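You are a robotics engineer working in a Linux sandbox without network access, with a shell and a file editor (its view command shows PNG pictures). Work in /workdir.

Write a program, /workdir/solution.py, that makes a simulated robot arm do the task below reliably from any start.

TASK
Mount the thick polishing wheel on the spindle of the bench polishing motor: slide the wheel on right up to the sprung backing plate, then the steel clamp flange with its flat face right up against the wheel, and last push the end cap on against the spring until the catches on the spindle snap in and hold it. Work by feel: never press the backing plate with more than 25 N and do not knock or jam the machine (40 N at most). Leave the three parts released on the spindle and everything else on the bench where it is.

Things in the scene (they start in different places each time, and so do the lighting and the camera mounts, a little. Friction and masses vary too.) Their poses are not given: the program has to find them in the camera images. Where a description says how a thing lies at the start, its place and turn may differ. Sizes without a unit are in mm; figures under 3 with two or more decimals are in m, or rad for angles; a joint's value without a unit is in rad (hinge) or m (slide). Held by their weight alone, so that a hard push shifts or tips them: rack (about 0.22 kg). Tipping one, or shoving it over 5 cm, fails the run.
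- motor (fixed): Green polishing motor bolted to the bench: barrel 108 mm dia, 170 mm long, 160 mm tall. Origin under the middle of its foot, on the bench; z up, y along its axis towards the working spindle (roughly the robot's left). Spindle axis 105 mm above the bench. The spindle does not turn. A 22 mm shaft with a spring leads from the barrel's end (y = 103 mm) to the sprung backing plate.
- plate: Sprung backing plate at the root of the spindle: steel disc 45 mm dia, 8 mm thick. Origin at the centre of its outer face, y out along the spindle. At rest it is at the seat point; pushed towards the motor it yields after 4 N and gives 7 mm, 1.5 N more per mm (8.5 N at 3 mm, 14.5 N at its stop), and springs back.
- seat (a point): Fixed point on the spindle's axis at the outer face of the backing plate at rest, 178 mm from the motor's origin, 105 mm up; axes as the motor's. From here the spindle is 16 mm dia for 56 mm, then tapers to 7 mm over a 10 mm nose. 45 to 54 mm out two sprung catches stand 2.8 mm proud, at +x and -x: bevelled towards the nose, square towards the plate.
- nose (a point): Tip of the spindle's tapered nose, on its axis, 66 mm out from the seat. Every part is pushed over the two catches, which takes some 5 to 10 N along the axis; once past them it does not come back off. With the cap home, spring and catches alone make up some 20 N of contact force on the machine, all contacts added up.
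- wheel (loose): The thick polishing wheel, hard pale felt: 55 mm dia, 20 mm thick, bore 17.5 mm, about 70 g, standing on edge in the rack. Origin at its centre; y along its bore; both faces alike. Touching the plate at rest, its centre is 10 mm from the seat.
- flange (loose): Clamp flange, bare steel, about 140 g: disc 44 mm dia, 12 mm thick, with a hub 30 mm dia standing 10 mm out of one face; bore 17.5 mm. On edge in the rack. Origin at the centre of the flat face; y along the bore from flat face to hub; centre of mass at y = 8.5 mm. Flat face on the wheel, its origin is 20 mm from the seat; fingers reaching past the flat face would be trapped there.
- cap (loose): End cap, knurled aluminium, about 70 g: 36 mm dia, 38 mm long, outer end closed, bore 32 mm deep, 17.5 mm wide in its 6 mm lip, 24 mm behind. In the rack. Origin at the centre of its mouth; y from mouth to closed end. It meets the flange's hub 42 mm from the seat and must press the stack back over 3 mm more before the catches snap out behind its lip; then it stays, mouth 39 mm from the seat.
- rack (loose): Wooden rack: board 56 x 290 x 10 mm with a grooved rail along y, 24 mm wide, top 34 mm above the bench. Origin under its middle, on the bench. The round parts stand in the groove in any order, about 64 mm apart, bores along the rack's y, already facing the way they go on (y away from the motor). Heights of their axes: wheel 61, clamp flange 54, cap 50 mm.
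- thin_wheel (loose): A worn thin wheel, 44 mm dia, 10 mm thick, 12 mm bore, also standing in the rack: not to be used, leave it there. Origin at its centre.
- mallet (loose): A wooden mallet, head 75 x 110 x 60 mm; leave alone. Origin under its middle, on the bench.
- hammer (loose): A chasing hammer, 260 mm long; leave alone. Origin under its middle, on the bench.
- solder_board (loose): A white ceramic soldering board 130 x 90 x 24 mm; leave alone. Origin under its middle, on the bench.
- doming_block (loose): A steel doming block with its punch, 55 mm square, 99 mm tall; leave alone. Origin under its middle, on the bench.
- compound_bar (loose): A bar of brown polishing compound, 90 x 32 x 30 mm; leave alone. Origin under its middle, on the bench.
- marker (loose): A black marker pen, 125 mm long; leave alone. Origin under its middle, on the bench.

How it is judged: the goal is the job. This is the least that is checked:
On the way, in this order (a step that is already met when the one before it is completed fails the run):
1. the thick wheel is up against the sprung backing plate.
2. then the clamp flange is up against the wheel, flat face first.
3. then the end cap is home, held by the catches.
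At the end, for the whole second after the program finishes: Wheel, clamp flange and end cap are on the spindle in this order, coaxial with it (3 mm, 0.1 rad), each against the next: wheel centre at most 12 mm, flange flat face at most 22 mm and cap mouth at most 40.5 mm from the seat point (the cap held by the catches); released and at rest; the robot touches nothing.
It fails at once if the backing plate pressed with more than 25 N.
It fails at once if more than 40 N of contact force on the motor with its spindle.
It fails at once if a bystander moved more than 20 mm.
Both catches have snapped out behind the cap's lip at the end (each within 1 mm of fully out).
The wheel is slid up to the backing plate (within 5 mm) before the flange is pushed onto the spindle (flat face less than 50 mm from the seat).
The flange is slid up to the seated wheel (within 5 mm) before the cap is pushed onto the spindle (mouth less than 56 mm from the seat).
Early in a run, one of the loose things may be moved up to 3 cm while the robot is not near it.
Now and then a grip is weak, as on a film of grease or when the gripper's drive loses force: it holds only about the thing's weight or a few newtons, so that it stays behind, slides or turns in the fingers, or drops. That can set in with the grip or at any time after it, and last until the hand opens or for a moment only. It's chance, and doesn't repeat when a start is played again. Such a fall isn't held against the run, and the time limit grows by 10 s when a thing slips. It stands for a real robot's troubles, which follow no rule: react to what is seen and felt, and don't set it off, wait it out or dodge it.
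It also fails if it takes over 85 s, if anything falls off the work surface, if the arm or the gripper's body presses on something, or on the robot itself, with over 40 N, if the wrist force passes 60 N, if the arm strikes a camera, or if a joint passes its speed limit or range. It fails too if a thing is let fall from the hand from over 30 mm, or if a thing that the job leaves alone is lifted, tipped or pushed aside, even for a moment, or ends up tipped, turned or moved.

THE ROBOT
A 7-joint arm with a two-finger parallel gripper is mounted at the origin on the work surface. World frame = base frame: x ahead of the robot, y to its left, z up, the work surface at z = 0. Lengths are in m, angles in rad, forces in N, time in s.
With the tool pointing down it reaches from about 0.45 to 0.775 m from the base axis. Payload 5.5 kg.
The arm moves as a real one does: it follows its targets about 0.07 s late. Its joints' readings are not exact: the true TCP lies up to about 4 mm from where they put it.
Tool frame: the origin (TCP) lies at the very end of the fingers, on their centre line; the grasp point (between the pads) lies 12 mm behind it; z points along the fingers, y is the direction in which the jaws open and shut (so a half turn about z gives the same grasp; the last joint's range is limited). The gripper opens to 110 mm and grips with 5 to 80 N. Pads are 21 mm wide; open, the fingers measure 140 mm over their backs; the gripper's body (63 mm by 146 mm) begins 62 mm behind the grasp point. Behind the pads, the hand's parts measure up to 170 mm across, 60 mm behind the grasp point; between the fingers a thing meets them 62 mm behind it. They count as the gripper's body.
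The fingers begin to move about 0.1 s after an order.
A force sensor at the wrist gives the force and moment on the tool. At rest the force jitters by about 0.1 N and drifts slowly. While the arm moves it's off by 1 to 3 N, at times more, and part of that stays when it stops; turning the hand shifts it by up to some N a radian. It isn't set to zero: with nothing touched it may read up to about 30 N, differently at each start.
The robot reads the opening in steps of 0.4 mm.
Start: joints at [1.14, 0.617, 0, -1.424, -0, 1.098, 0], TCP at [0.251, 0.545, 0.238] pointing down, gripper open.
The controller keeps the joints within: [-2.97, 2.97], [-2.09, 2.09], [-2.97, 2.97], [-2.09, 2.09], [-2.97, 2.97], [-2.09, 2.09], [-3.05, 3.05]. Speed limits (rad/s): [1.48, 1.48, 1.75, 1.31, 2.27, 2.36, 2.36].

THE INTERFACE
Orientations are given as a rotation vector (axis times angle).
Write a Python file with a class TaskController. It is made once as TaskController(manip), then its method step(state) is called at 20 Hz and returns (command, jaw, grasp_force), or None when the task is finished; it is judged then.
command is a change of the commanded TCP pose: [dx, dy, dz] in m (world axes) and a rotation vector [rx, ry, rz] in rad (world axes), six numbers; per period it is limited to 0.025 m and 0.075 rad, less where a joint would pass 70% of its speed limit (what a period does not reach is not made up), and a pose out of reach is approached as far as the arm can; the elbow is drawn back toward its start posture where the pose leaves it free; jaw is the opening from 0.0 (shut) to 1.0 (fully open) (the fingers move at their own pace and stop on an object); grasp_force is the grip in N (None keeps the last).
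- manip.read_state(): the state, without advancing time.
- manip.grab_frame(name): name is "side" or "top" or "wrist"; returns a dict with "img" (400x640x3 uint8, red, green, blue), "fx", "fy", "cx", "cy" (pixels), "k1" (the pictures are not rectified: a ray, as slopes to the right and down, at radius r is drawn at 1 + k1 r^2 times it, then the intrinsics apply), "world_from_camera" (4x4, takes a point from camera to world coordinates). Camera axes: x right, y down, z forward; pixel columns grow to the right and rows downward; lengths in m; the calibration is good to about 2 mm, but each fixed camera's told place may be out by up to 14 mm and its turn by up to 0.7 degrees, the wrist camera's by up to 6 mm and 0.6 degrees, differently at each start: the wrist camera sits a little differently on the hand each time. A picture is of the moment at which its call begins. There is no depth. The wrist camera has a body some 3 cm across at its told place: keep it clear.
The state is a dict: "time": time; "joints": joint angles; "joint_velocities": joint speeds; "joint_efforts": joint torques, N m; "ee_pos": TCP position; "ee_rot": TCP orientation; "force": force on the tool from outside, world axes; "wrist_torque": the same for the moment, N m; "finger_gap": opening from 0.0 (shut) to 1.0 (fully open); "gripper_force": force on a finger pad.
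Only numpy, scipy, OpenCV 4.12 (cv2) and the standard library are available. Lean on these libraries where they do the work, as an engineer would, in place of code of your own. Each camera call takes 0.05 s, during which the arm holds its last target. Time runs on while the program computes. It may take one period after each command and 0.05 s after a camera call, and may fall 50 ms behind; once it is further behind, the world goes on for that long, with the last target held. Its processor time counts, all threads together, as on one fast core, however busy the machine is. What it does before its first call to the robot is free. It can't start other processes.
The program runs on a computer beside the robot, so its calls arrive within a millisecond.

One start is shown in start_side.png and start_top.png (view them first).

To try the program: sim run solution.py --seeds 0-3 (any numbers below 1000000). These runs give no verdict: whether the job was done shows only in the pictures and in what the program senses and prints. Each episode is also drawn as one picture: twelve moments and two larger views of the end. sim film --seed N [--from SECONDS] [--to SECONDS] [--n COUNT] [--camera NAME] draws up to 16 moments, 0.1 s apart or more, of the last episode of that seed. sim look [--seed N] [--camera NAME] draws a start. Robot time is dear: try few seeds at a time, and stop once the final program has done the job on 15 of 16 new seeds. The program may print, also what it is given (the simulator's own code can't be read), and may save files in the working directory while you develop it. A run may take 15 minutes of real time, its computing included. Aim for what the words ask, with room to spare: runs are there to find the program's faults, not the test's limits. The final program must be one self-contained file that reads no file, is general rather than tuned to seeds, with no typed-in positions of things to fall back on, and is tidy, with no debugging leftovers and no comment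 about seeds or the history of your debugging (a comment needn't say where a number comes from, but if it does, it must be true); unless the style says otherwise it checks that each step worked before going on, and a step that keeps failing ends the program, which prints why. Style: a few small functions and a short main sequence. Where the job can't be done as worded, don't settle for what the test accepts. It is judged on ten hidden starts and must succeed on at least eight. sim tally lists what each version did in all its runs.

View /workdir/start_side.png

View /workdir/start_top.png

```bash
cd /workdir; ls -la; sim --help; nproc; python3 -c "import numpy, scipy, cv2; print(numpy.__version__, scipy.__version__, cv2.__version__)"; python3 -c "import matplotlib"
```

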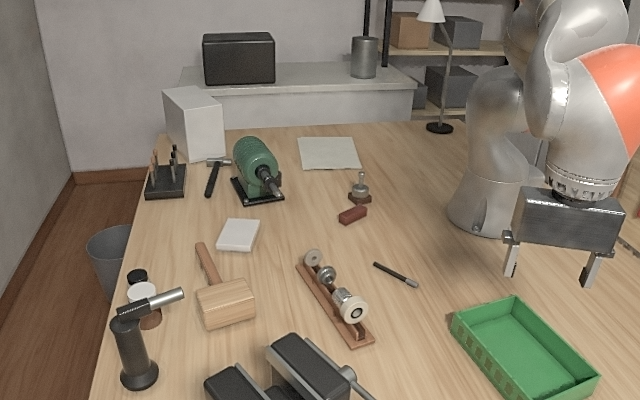

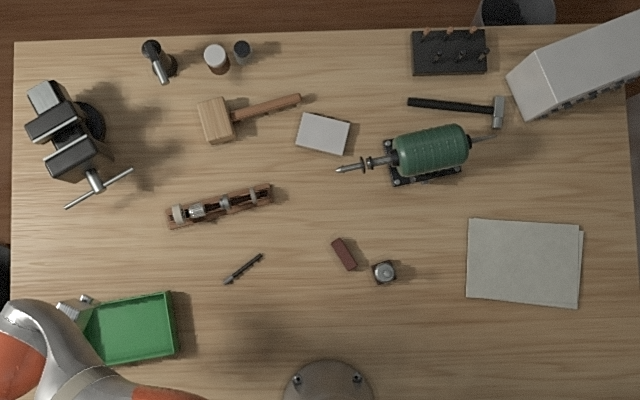

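```text
total 720
drwxr-xr-x  3 agent agent   4096 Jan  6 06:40 .
drwxr-xr-x 23 root  root    4096 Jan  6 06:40 ..
drwxr-xr-x  2 agent agent   4096 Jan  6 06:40 pics
-rw-r--r--  1 agent agent 358352 Jan  1  1970 start_side.png
-rw-r--r--  1 agent agent 363985 Jan  1  1970 start_top.png
usage: sim [-h] {run,look,film,tally} ...

positional arguments:
  {run,look,film,tally}

options:
  -h, --help            show this help message and exit
4
2.3.5 1.16.1 4.12.0
Traceback (most recent call last):
  File "<string>", line 1, in <module>
    import matplotlib
ModuleNotFoundError: No module named 'matplotlib'
```

```bash
cd /workdir; for c in run look film tally; do sim $c --help; done; for s in 1 2 3 4 5 6; do sim look --seed $s --camera top; done; sim look --seed 1 --camera wrist; ls pics
```

```text
usage: sim run [-h] [--seeds SEEDS] [--film] program

positional arguments:
  program

options:
  -h, --help     show this help message and exit
  --seeds SEEDS
  --film
usage: sim look [-h] [--seed SEED] [--camera CAMERA]

options:
  -h, --help       show this help message and exit
  --seed SEED
  --camera CAMERA
usage: sim film [-h] [--seed SEED] [--from START] [--to STOP] [--n N]
                [--camera CAMERA]

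options:
  -h, --help       show this help message and exit
  --seed SEED
  --from START
  --to STOP
  --n N
  --camera CAMERA
usage: sim tally [-h] [program]

positional arguments:
  program

options:
  -h, --help  show this help message and exit
picture: /workdir/pics/look_1.png
picture: /workdir/pics/look_2.png
picture: /workdir/pics/look_3.png
picture: /workdir/pics/look_4.png
picture: /workdir/pics/look_5.png
picture: /workdir/pics/look_6.png
picture: /workdir/pics/look_7.png
look_1.png
look_2.png
look_3.png
look_4.png
look_5.png
look_6.png
look_7.png
```

```bash
cd /workdir; python3 -c "
import cv2,numpy as np
I=[cv2.imread(f'pics/look_{i}.png') for i in range(1,8)]
print([i.shape for i in I])
cv2.imwrite('m.png',np.vstack([np.hstack(I[i:i+2]) for i in (0,2,4)]))"
```

View /workdir/m.png

View /workdir/pics/look_7.png

```text
[(400, 640, 3), (400, 640, 3), (400, 640, 3), (400, 640, 3), (400, 640, 3), (400, 640, 3), (400, 640, 3)]
```

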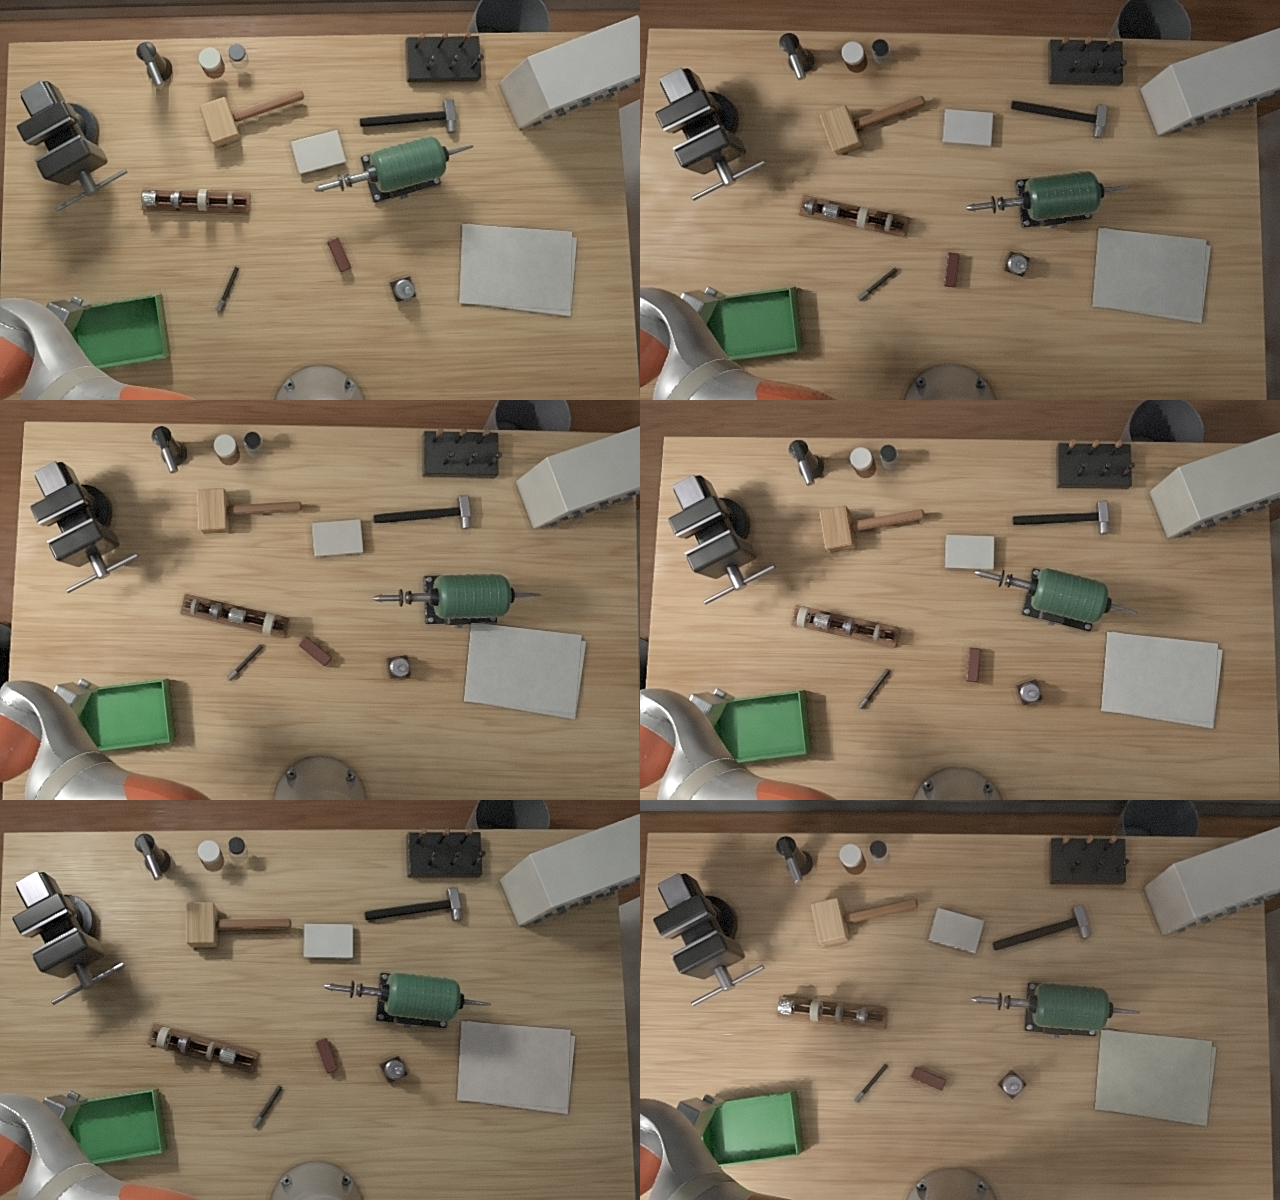

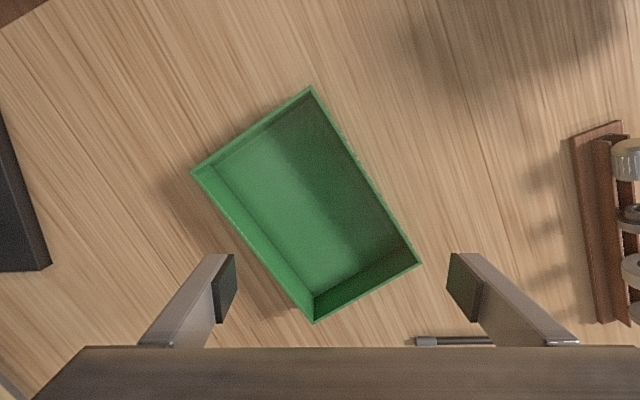

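```bash
cd /workdir; mkdir -p dev data; cat > dev/p0.py <<'E'
import numpy as np, pickle
from scipy.spatial.transform import Rotation as R
np.set_printoptions(precision=4,suppress=True)
class TaskController:
    def __init__(s,m): s.m=m
    def step(s,st):
        print(st)
        T=np.eye(4);T[:3,:3]=R.from_rotvec(st['ee_rot']).as_matrix();T[:3,3]=st['ee_pos']
        print(T)
        for n in ('side','top','wrist'):
            f=s.m.grab_frame(n); print(n,{k:v for k,v in f.items() if k!='img'})
        print(np.linalg.inv(T)@f['world_from_camera'])
        return None
E
sim run dev/p0.py --seeds 1
```

```text
seed 1: ran (1.45 s)
  peaks (forces smoothed over 0.04 s; joint_speed as a share of its limit): {'wrist_N': 0.04, 'joint_speed': 0.0}
  printed:
    {'time': 0.0, 'joints': array([ 1.14  ,  0.6173,  0.    , -1.4244,  0.    ,  1.0983, -0.    ]), 'joint_velocities': array([-0.0015, -0.0003,  0.0019,  0.0008,  0.0011,  0.0011,  0.0007]), 'joint_efforts': array([ -0.0531, -60.4015,  -0.4526,  24.8044,  -0.5918,   0.0115,
             0.0588]), 'ee_pos': array([0.2506, 0.5452, 0.2375]), 'ee_rot': array([-1.6946,  2.6438,  0.0013]), 'force': array([ 0.9787, -6.3088, -2.8527]), 'wrist_torque': array([ 0.0053, -0.0427,  0.0837]), 'gripper_force': 0.0, 'finger_gap': 0.9990769230769232}
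    [[-0.4176 -0.9086  0.0006  0.2506]
     [-0.9086  0.4176  0.0014  0.5452]
     [-0.0016  0.     -1.      0.2375]
     [ 0.      0.      0.      1.    ]]
    side {'fx': 455.47598700616373, 'fy': 455.47598700616373, 'cx': 318.278103717266, 'cy': 203.12006100727737, 'k1': -0.11886356529602336, 'world_from_camera': array([[-0.9808,  0.1137, -0.1584,  0.7211],
           [ 0.1942,  0.4997, -0.8441,  1.005 ],
           [-0.0168, -0.8587, -0.5122,  0.6765],
           [ 0.    ,  0.    ,  0.    ,  1.    ]])}
    top {'fx': 543.7133010712848, 'fy': 543.7133010712848, 'cx': 305.1331933725079, 'cy': 202.57475357785307, 'k1': -0.024148747963353662, 'world_from_camera': array([[-0.0198, -0.9954,  0.0942,  0.4027],
           [-0.9998,  0.0206,  0.0067,  0.0373],
           [-0.0086, -0.0941, -0.9955,  1.4544],
           [ 0.    ,  0.    ,  0.    ,  1.    ]])}
    wrist {'fx': 296.30167980592876, 'fy': 296.30167980592876, 'cx': 317.90170465769575, 'cy': 203.2881980386253, 'k1': 0.01085028541474593, 'world_from_camera': array([[ 0.9085, -0.3987, -0.1248,  0.2683],
           [-0.4178, -0.8662, -0.2741,  0.624 ],
           [ 0.0012,  0.3012, -0.9536,  0.3749],
           [ 0.    ,  0.    ,  0.    ,  1.    ]])}
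    [[ 0.0002  0.9531  0.3027 -0.0792]
     [-1.      0.0006 -0.001   0.0168]
     [-0.0012 -0.3027  0.9531 -0.1373]
     [ 0.      0.      0.      1.    ]]
1 run
```

```bash
cd /workdir; cat > dev/t0.py <<'E'
import cv2,numpy as np
out=[]
for i in (1,2,4,6):
    im=cv2.imread(f'pics/look_{i}.png')
    out.append(cv2.resize(im[120:280,120:500],None,fx=3,fy=3,interpolation=cv2.INTER_CUBIC))
cv2.imwrite('m.png',np.vstack(out))
im=cv2.imread('pics/look_1.png');h=cv2.cvtColor(cv2.GaussianBlur(im,(3,3),0),cv2.COLOR_BGR2HSV)
for n,(x,y) in dict(motor=(410,165),tray=(120,335),rack=(190,193),rack2=(220,210),bar=(338,252),table=(280,250),mallet=(280,103),shadow=(60,230)).items(): print(n,im[y,x],h[y,x])
E
python3 dev/t0.py
```

View /workdir/m.png

```text
motor [ 87 104  78] [ 70  65 102]
tray [ 76 114  69] [ 64 102 112]
rack [ 83 105 136] [ 12 104 130]
rack2 [47 61 82] [ 12 108  83]
bar [ 65  72 104] [  5  96 104]
table [115 148 171] [ 18  82 174]
mallet [ 75  95 126] [ 12 107 121]
shadow [ 67  90 107] [ 17  94 108]
```

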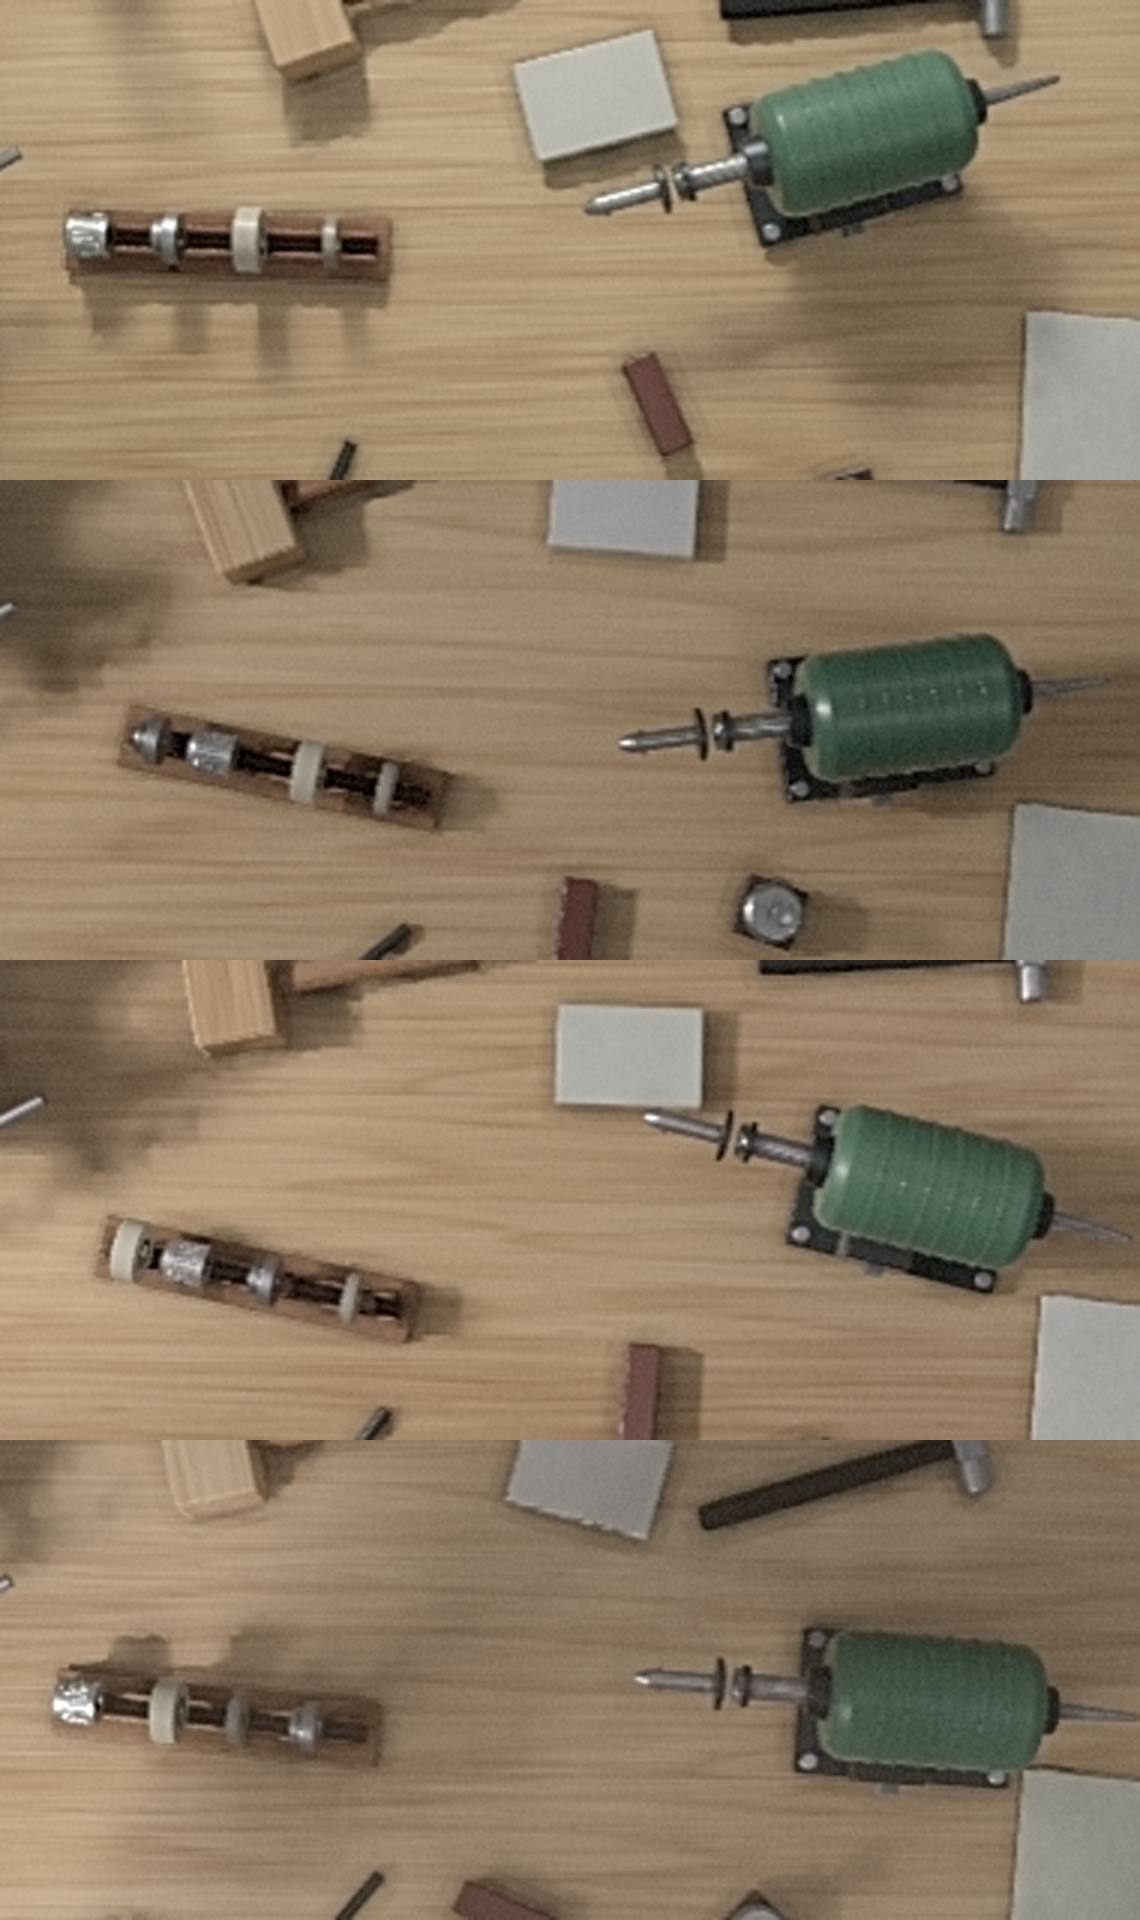

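```bash
cd /workdir; for s in $(seq 7 29); do sim look --seed $s --camera top >/dev/null; done; ls pics | wc -l
cat > dev/coarse.py <<'E'
import cv2, numpy as np
from scipy.spatial.transform import Rotation as Rot

def project(frame, pts):
    T = frame["world_from_camera"]
    c = (pts - T[:3, 3]) @ T[:3, :3]
    s = c[..., :2] / np.maximum(c[..., 2:], 1e-3)
    s = s * (1 + frame["k1"] * np.sum(s * s, -1, keepdims=True))
    return s * [frame["fx"], frame["fy"]] + [frame["cx"], frame["cy"]]

PLAN_ORIGIN=np.array([0.25,-0.6]); CELL=0.004
def plan_view(frame, z):
    x, y = np.meshgrid(np.arange(170)*CELL+PLAN_ORIGIN[0], np.arange(300)*CELL+PLAN_ORIGIN[1], indexing="ij")
    uv = project(frame, np.stack([x, y, np.full_like(x, z)], -1)).astype(np.float32)
    return cv2.remap(frame["img"], uv, None, cv2.INTER_LINEAR).astype(np.float32)+4

def find_bar(feature, width, length):
    best=(-np.inf,)
    g=np.arange(-50,51)*CELL
    x,y=np.meshgrid(g,g,indexing="ij")
    for yaw in np.arange(-0.7,0.71,0.035):
        a=np.abs(x*np.cos(yaw)+y*np.sin(yaw))-width/2; b=np.abs(-x*np.sin(yaw)+y*np.cos(yaw))-length/2
        d=np.maximum(a,b)
        inner=np.clip(0.5-d/CELL,0,1); ring=np.clip(0.5-(d-0.02)/CELL,0,1)-inner
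        r=cv2.filter2D(feature,-1,(inner/inner.sum()-ring/ring.sum()).astype(np.float32))
        _,s,_,(j,i)=cv2.minMaxLoc(r)
        if s>best[0]: best=(s,PLAN_ORIGIN+CELL*np.array([i,j]),yaw)
    return best
def find_motor(frame):
    p=plan_view(frame,0.115)
    green=np.log(p[...,1]/p[...,0])
    f=((green>0.08)&(np.log(p[...,1]/p[...,2])<0.36)).astype(np.float32)
    return find_bar(f,0.108,0.17)
def find_rack(frame):
    p=plan_view(frame,0.02)
    red=np.log(p[...,0]/p[...,1]); red-=np.median(red)
    v=np.log(p.sum(-1)); dark=np.log(cv2.medianBlur(np.clip(p.mean(-1),0,255).astype(np.uint8),41)+1.)-np.log(p.mean(-1))
    f=np.clip(red/0.1,0,1)+0.5*np.clip(np.abs(dark)/0.5,0,1)*(red>-0.3)
    return find_bar(f.astype(np.float32),0.056,0.29)
E
cat > dev/t1.py <<'E'
import sys;sys.path.insert(0,'dev')
from coarse import *
import time
out=[]
for i in list(range(1,7))+list(range(8,31)):
    im=cv2.imread(f'pics/look_{i}.png')
    f=dict(img=im[...,::-1].copy(),fx=543.7,fy=543.7,cx=305,cy=202.5,k1=-.024,world_from_camera=np.array([[-0.0198, -0.9954,  0.0942,  0.4027],[-0.9998,  0.0206,  0.0067,  0.0373],[-0.0086, -0.0941, -0.9955,  1.4544],[0,0,0,1]]))
    t=time.time();m=find_motor(f);r=find_rack(f);print(i,np.round(m[0],2),m[1].round(3),round(m[2],2),np.round(r[0],2),r[1].round(3),round(r[2],2),round(time.time()-t,2))
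    for (s,c,y),w,l,z in((m,.108,.17,.115),(r,.056,.29,.02)):
        P=np.array([[a*w/2,b*l/2,z] for a,b in((1,1),(1,-1),(-1,-1),(-1,1))]);P=Rot.from_rotvec([0,0,y]).apply(P)+[*c,0]
        cv2.polylines(im,[project(f,P).round().astype(np.int32)],True,(255,0,0))
    out.append(im[100:300,120:520])
out.append(out[0]*0)
cv2.imwrite('m.png',np.vstack([np.hstack(out[i:i+5]) for i in range(0,30,5)]))
E
python3 dev/t1.py
```

View /workdir/m.png

```text
30
1 0.86 [ 0.622 -0.216] 0.21 0.7 [0.546 0.336] -0.03 0.23
2 0.81 [ 0.542 -0.248] 0.18 0.76 [0.506 0.284] -0.21 0.23
3 0.84 [ 0.534 -0.364] 0.0 0.75 [0.506 0.232] -0.24 0.23
4 0.86 [ 0.538 -0.26 ] -0.31 0.78 [0.474 0.276] -0.24 0.22
5 0.84 [ 0.538 -0.244] -0.14 0.63 [0.742 0.148] -0.07 0.23
6 0.87 [ 0.51  -0.268] -0.14 0.54 [0.522 0.344] -0.17 0.23
8 0.85 [ 0.602 -0.28 ] -0.21 0.69 [0.546 0.308] 0.14 0.24
9 0.85 [ 0.494 -0.188] 0.14 0.59 [0.51  0.324] -0.1 0.23
10 0.84 [ 0.558 -0.284] 0.18 0.57 [0.486 0.336] 0.28 0.23
11 0.86 [ 0.558 -0.248] -0.24 0.62 [0.506 0.296] 0.18 0.22
12 0.84 [ 0.534 -0.34 ] -0.28 0.66 [0.482 0.268] -0.24 0.22
13 0.87 [ 0.586 -0.264] -0.21 0.58 [0.55  0.276] -0.24 0.22
14 0.88 [ 0.614 -0.32 ] -0.17 0.61 [0.498 0.264] -0.31 0.22
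15 0.85 [ 0.59  -0.316] 0.18 0.62 [0.546 0.288] 0.11 0.23
16 0.85 [ 0.554 -0.268] -0.31 0.55 [0.502 0.276] -0.14 0.23
17 0.86 [ 0.566 -0.28 ] -0.1 0.69 [0.51  0.272] 0.21 0.23
18 0.88 [ 0.626 -0.292] -0.14 0.51 [0.546 0.312] 0.04 0.23
19 0.84 [ 0.566 -0.324] -0.31 0.61 [0.586 0.244] 0.0 0.22
20 0.86 [ 0.546 -0.24 ] -0.31 0.58 [0.494 0.328] 0.0 0.23
21 0.8 [ 0.526 -0.216] -0.07 0.72 [0.498 0.324] 0.28 0.23
22 0.88 [ 0.522 -0.24 ] -0.24 0.55 [0.454 0.344] -0.24 0.23
23 0.85 [ 0.582 -0.376] 0.0 0.71 [0.538 0.276] 0.21 0.23
24 0.87 [ 0.562 -0.212] -0.28 0.61 [0.538 0.384] -0.21 0.23
25 0.83 [ 0.566 -0.392] -0.07 0.74 [0.558 0.2  ] -0.28 0.23
26 0.82 [ 0.562 -0.36 ] -0.07 0.47 [0.486 0.236] 0.18 0.23
27 0.84 [ 0.558 -0.408] 0.0 0.68 [0.562 0.196] -0.24 0.24
28 0.87 [ 0.59  -0.308] -0.14 0.62 [0.802 0.184] -0.1 0.23
29 0.86 [ 0.582 -0.2  ] -0.28 0.83 [0.49  0.304] 0.25 0.23
30 0.83 [ 0.534 -0.348] -0.17 0.71 [0.482 0.208] -0.07 0.23
```

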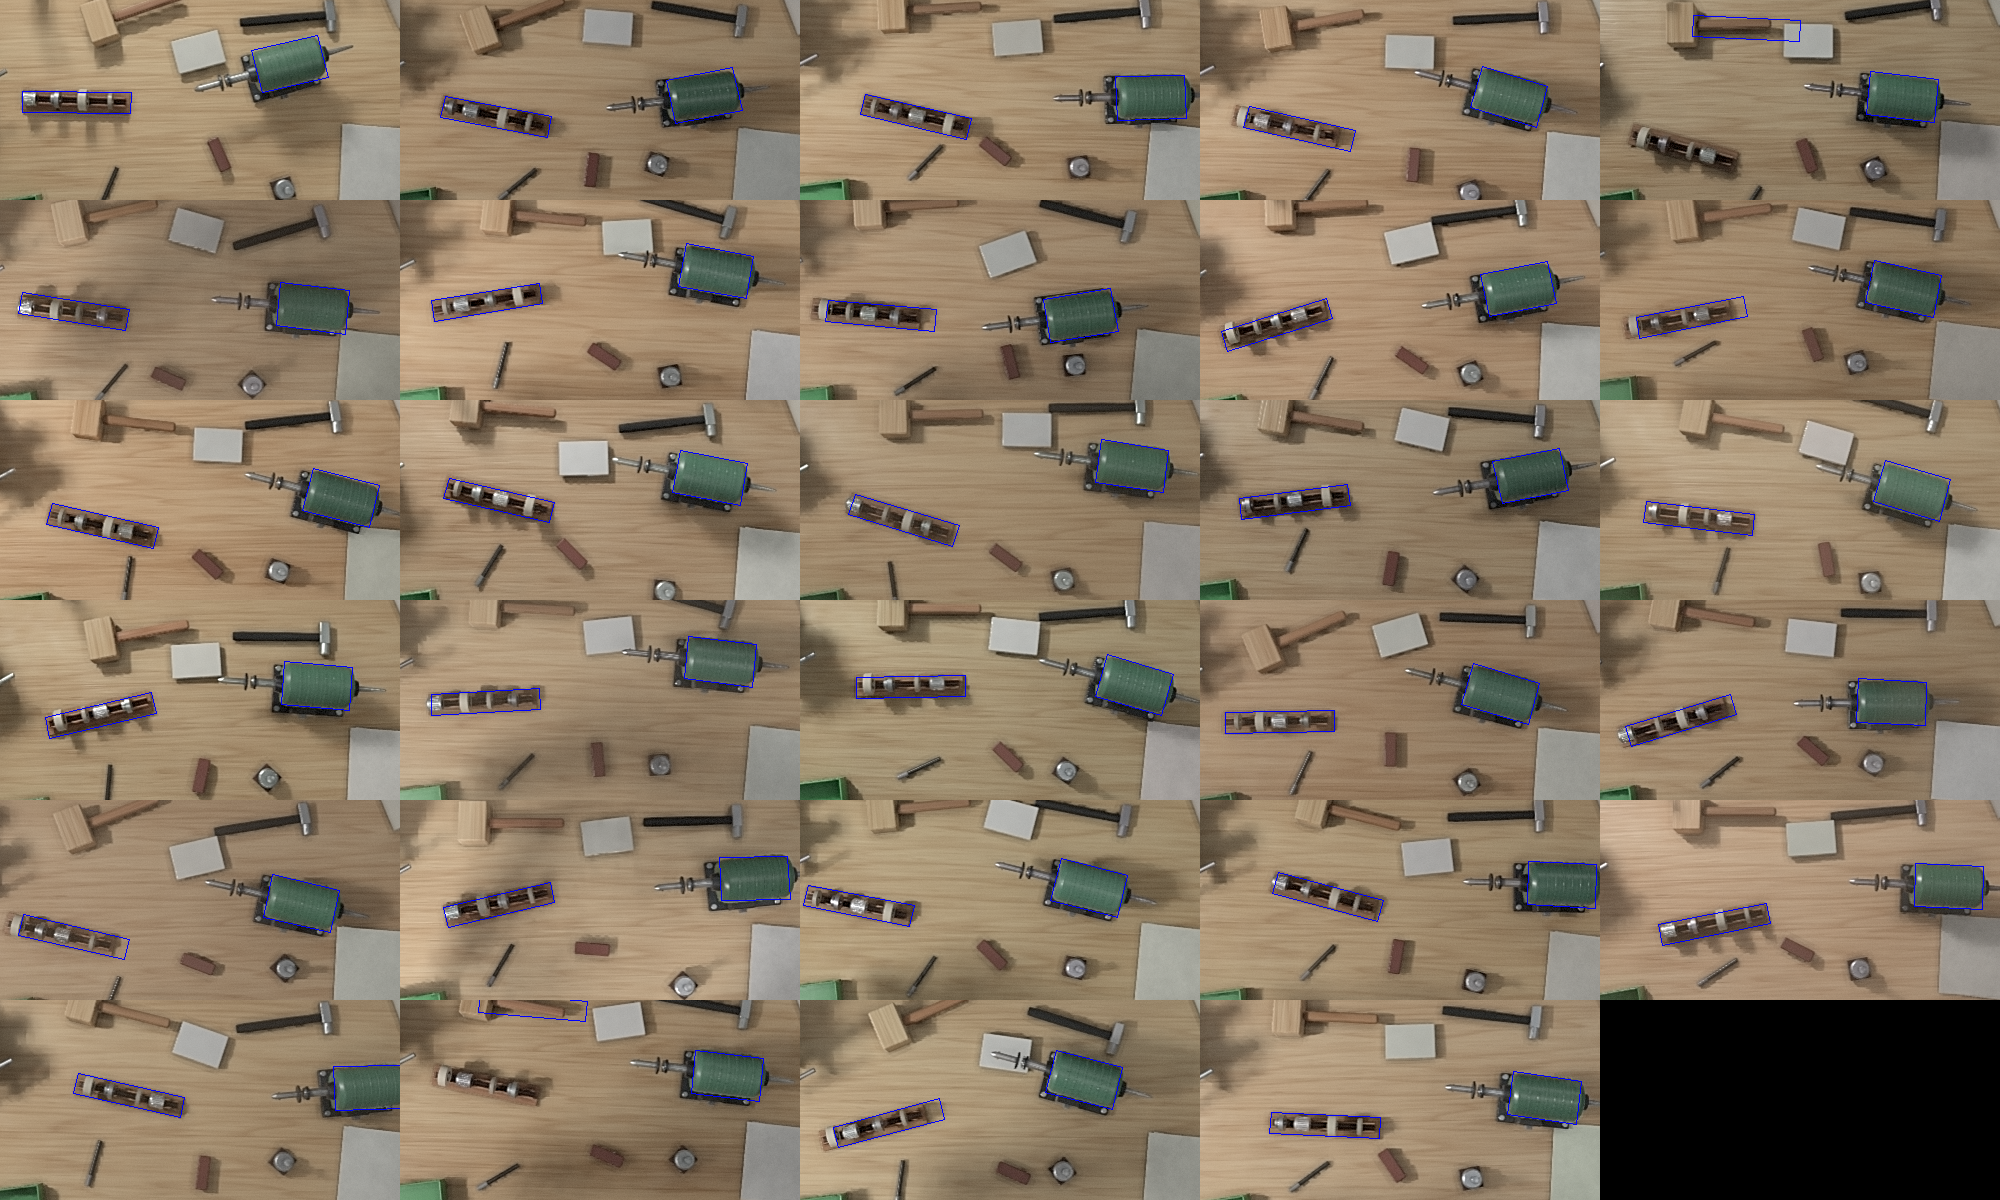

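```bash
cd /workdir; python3 - <<'E'
s=open('dev/coarse.py').read()
i=s.index("def find_rack")
s=s[:i]+'''def find_rack(frame):
    p=plan_view(frame,0.035)
    red=np.log(p[...,0]/p[...,1]); red-=np.median(red)
    v=np.log(p.mean(-1))
    k=np.ones((1,13),np.uint8)
    ripple=cv2.morphologyEx(v,cv2.MORPH_CLOSE,k)-cv2.morphologyEx(v,cv2.MORPH_OPEN,k)
    f=np.clip(red/0.1,0,1)*0.6+np.clip(ripple/0.8,0,1)
    return find_bar(f.astype(np.float32),0.056,0.29)
'''
open('dev/coarse.py','w').write(s)
E
python3 dev/t1.py | cut -c1-80
cat > dev/p1_body.py <<'E'
import pickle
def down(yaw):
    return Rot.from_rotvec([0,0,yaw+np.pi/2])*Rot.from_rotvec([np.pi,0,0])
class TaskController:
    def __init__(s,m):
        s.m=m; s.g=s.main(); s.log=[]; s.frames=[]; s.jaw=1.0
    def step(s,st):
        s.st=st; s.log.append(st)
        return next(s.g,None)
    def move(s,p,R,v=0.35):
        p0,R0=s.p.copy(),s.R; rv=(R*R0.inv()).as_rotvec()
        n=int(max(np.linalg.norm(p-p0)/v,np.linalg.norm(rv)/0.9,0.3)*1.5*20)+1
        for i in range(1,n+1):
            u=i/n;u=u*u*(3-2*u)
            pn=p0+(p-p0)*u;Rn=Rot.from_rotvec(rv*u)*R0
            c=np.r_[pn-s.p,(Rn*s.R.inv()).as_rotvec()];s.p,s.R=pn,Rn
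            yield c,s.jaw,None
        for i in range(8): yield np.zeros(6),s.jaw,None
        print(round(s.st['time'],2),(s.st['ee_pos']-s.p).round(4),(Rot.from_rotvec(s.st['ee_rot'])*s.R.inv()).as_rotvec().round(4),s.st['joints'].round(2),s.st['force'].round(1))
    def snap(s,n):
        st=s.m.read_state();f=s.m.grab_frame(n);f['st']=st;s.frames.append(f);return f
    def main(s):
        s.p=np.array(s.st['ee_pos']);s.R=Rot.from_rotvec(s.st['ee_rot'])
        f=s.snap('top');s.snap('side');s.snap('wrist');m=find_motor(f);r=find_rack(f);print(m,r)
        def at(o,y,z,x=0): return Rot.from_rotvec([0,0,o[2]]).apply([x,y,z])+[*o[1],0]
        yield from s.move(at(r,0.1,0.24),Rot.from_rotvec([0,0,1.5])*s.R)
        for y,z in((0.06,.2),(0.1,.12),(0.03,.12),(-.03,.12),(-.1,.12),(-.1,.22)):
            yield from s.move(at(r,y,z),down(r[2])); s.snap('wrist')
        for y,z,x in((.25,.2,0),(.25,.15,0),(.25,.15,.04),(.25,.15,-.04),(.3,.105,0),(.265,.105,0),(.2,.15,0)):
            yield from s.move(at(m,y,z,x),down(m[2])); s.snap('wrist')
        pickle.dump((s.frames,s.log,m,r),open('data/a%d.pkl'%int(m[1][0]*1000),'wb'))
E
cat dev/coarse.py dev/p1_body.py > dev/p1.py; sim run dev/p1.py --seeds 1-2; ls data
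```

```text
1 0.86 [ 0.622 -0.216] 0.21 0.71 [0.546 0.332] -0.03 0.22
2 0.81 [ 0.542 -0.248] 0.18 0.82 [0.506 0.284] -0.21 0.22
3 0.84 [ 0.534 -0.364] 0.0 0.83 [0.506 0.232] -0.24 0.22
4 0.86 [ 0.538 -0.26 ] -0.31 0.77 [0.482 0.308] -0.24 0.22
5 0.84 [ 0.538 -0.244] -0.14 0.75 [0.422 0.316] -0.28 0.22
6 0.87 [ 0.51  -0.268] -0.14 0.59 [0.518 0.344] -0.14 0.22
8 0.85 [ 0.602 -0.28 ] -0.21 0.74 [0.542 0.308] 0.14 0.22
9 0.85 [ 0.494 -0.188] 0.14 0.74 [0.514 0.36 ] -0.14 0.22
10 0.84 [ 0.558 -0.284] 0.18 0.66 [0.486 0.34 ] 0.28 0.22
11 0.86 [ 0.558 -0.248] -0.24 0.61 [0.498 0.328] 0.18 0.22
12 0.84 [ 0.534 -0.34 ] -0.28 0.73 [0.482 0.268] -0.24 0.22
13 0.87 [ 0.586 -0.264] -0.21 0.77 [0.55  0.276] -0.24 0.22
14 0.88 [ 0.614 -0.32 ] -0.17 0.64 [0.502 0.272] -0.31 0.22
15 0.85 [ 0.59  -0.316] 0.18 0.69 [0.546 0.288] 0.11 0.22
16 0.85 [ 0.554 -0.268] -0.31 0.55 [0.506 0.272] -0.14 0.22
17 0.86 [ 0.566 -0.28 ] -0.1 0.75 [0.514 0.272] 0.21 0.22
18 0.88 [ 0.626 -0.292] -0.14 0.56 [0.546 0.316] 0.04 0.22
19 0.84 [ 0.566 -0.324] -0.31 0.65 [0.586 0.248] 0.0 0.22
20 0.86 [ 0.546 -0.24 ] -0.31 0.63 [0.494 0.324] 0.0 0.23
21 0.8 [ 0.526 -0.216] -0.07 0.78 [0.494 0.336] 0.28 0.22
22 0.88 [ 0.522 -0.24 ] -0.24 0.57 [0.462 0.372] -0.24 0.22
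23 0.85 [ 0.582 -0.376] 0.0 0.77 [0.538 0.276] 0.21 0.22
24 0.87 [ 0.562 -0.212] -0.28 0.71 [0.538 0.38 ] -0.21 0.22
25 0.83 [ 0.566 -0.392] -0.07 0.75 [0.558 0.204] -0.28 0.22
26 0.82 [ 0.562 -0.36 ] -0.07 0.52 [0.49  0.236] 0.18 0.23
27 0.84 [ 0.558 -0.408] 0.0 0.71 [0.558 0.192] -0.24 0.24
28 0.87 [ 0.59  -0.308] -0.14 0.7 [0.59  0.308] -0.24 0.22
29 0.86 [ 0.582 -0.2  ] -0.28 0.87 [0.478 0.34 ] 0.25 0.22
30 0.83 [ 0.534 -0.348] -0.17 0.78 [0.482 0.204] -0.07 0.22
seed 1: ran (20.23 s, 0.18 s of it while the program computed)
  peaks (forces smoothed over 0.04 s; joint_speed as a share of its limit): {'wrist_N': 6.62, 'joint_speed': 0.7}
  printed:
    (0.8534440994262695, array([ 0.622, -0.216]), np.float64(0.24500000000000088)) (0.7098780870437622, array([0.546, 0.332]), np.float64(-0.034999999999999365))
    3.28 [ 0.  0. -0.] [0. 0. 0.] [ 0.59  0.85  0.15 -1.01 -0.12  1.29 -1.92] [ 1.1 -4.9 -2.8]
    7.08 [-0.0298  0.0108 -0.0016] [-0.015  -0.0049 -0.314 ] [ 0.07  1.49  1.78 -1.23 -1.57  1.81 -3.05] [-0.1 -4.8 -2.5]
    8.03 [-0.0303  0.0107 -0.0016] [-0.0149 -0.0052 -0.3146] [ 0.15  1.54  1.63 -1.16 -1.57  1.65 -3.05] [ 0.  -4.9 -2.7]
    8.98 [-0.0303  0.0107 -0.0016] [-0.0148 -0.0052 -0.3145] [-0.02  1.54  1.64 -1.35 -1.56  1.66 -3.04] [-0.3 -4.6 -2.8]
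    9.93 [-0.0303  0.0107 -0.0016] [-0.0148 -0.0052 -0.3145] [-0.16  1.55  1.65 -1.48 -1.56  1.67 -3.05] [-0.  -4.5 -2.7]
    10.88 [-0.0371  0.0127 -0.0017] [-0.0153 -0.0098 -0.3225] [-0.33  1.57  1.67 -1.63 -1.57  1.68 -3.05] [ 0.1 -4.8 -2.9]
    11.83 [-0.0373  0.0127 -0.0017] [-0.0154 -0.0098 -0.3225] [-0.28  1.55  1.91 -1.57 -1.56  1.92 -3.05] [-0.1 -4.8 -3. ]
    13.18 [-0.1334  0.0879 -0.0022] [-0.0105 -0.0037 -0.563 ] [-0.57  1.75  2.05 -1.95 -1.57  2.09 -3.05] [ 0.  -4.7 -2.8]
    14.13 [-0.138   0.0911 -0.0013] [-0.012  -0.0054 -0.5683] [-0.64  1.69  1.86 -1.99 -1.57  1.9  -3.05] [-0.2 -4.6 -3. ]
    15.08 [-0.1529  0.1014  0.0005] [-0.0165 -0.013  -0.5862] [-0.58  1.65  1.83 -1.91 -1.57  1.86 -3.05] [-0.2 -5.  -2.8]
    16.03 [-0.1406  0.1055  0.0029] [-0.0222 -0.0048 -0.5863] [-0.65  1.66  1.85 -2.09 -1.51  1.88 -2.93] [-0.5 -4.8 -3. ]
    16.98 [-0.1405  0.1054  0.003 ] [-0.0223 -0.005  -0.5864] [-0.52  1.61  1.69 -1.98 -1.56  1.72 -2.91] [-0.3 -4.9 -2.6]
    17.93 [-0.1406  0.1055  0.0029] [-0.0222 -0.0048 -0.5863] [-0.6   1.62  1.69 -1.99 -1.57  1.72 -2.98] [-0.2 -4.4 -2.9]
    18.88 [-0.1518  0.1168  0.0027] [-0.0261 -0.0103 -0.5984] [-0.68  1.7   1.88 -2.01 -1.57  1.93 -3.05] [ 0.  -4.8 -3. ]
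seed 2: ran (19.99 s, 0.19 s of it while the program computed)
  peaks (forces smoothed over 0.04 s; joint_speed as a share of its limit): {'wrist_N': 4.94, 'joint_speed': 0.7}
  printed:
    (0.8089560270309448, array([ 0.574, -0.272]), np.float64(0.17500000000000082)) (0.8206667304039001, array([0.518, 0.264]), np.float64(-0.1749999999999995))
    3.29 [ 0. -0. -0.] [-0.      0.0001 -0.0001] [ 0.51  0.72  0.15 -1.24 -0.11  1.18 -1.98] [-0.4 -2.  -9.6]
    6.89 [-0.0123  0.0085  0.0007] [-0.0094 -0.0005 -0.1717] [-0.09  1.52  1.83 -1.4  -1.57  1.84 -3.05] [-0.7 -2.3 -9.4]
    7.84 [-0.0132  0.0085  0.0007] [-0.0094 -0.001  -0.1727] [-0.03  1.55  1.65 -1.34 -1.57  1.67 -3.05] [-1.2 -2.4 -9.6]
    8.79 [-0.0132  0.0085  0.0007] [-0.0095 -0.001  -0.1726] [-0.19  1.55  1.66 -1.52 -1.56  1.67 -3.04] [-0.7 -2.2 -9.4]
    9.74 [-0.0137  0.0087  0.0007] [-0.0095 -0.0014 -0.1733] [-0.33  1.58  1.69 -1.65 -1.57  1.7  -3.05] [-0.9 -2.3 -9.4]
    10.69 [-0.0234  0.0131  0.0009] [-0.0119 -0.0075 -0.1848] [-0.5   1.59  1.7  -1.8  -1.57  1.71 -3.05] [-0.8 -2.2 -9.3]
    11.64 [-0.0234  0.0131  0.0009] [-0.0119 -0.0075 -0.1849] [-0.47  1.49  1.87 -1.74 -1.44  1.86 -3.05] [-0.9 -2.1 -9.5]
    12.94 [-0.155   0.1243  0.0262] [-0.0079 -0.026  -0.3661] [-0.63  1.68  2.1  -2.09 -1.42  2.09 -3.05] [-1.  -2.4 -9.4]
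    13.89 [-0.1488  0.1379  0.0348] [-0.0181 -0.0159 -0.3785] [-0.59  1.77  2.04 -2.09 -1.54  2.09 -3.05] [-0.8 -2.3 -9.6]
    14.84 [-0.1672  0.1494  0.0391] [-0.0242 -0.0205 -0.3974] [-0.54  1.76  2.03 -2.02 -1.57  2.09 -3.05] [-0.9 -2.3 -9.6]
    15.79 [-0.1299  0.1635  0.0514] [-0.04    0.0054 -0.3979] [-0.54  1.72  2.05 -2.09 -1.44  2.09 -2.93] [-0.9 -2.2 -9.2]
    16.74 [-0.1299  0.1635  0.0514] [-0.0399  0.0053 -0.3979] [-0.44  1.71  1.9  -1.98 -1.56  1.97 -2.97] [-0.7 -2.3 -9.3]
    17.69 [-0.1299  0.1635  0.0514] [-0.04    0.0054 -0.3979] [-0.52  1.72  1.91 -2.01 -1.56  1.98 -3.03] [-1.  -2.2 -9.5]
    18.64 [-0.1468  0.1747  0.0546] [-0.0451  0.001  -0.4153] [-0.61  1.7   2.04 -2.04 -1.47  2.09 -3.05] [-0.9 -2.  -9.5]
seed 1 drawn, picture: /workdir/pics/film_3_1.png
seed 2 drawn, picture: /workdir/pics/film_3_2.png
2 run
a574.pkl
a622.pkl
```

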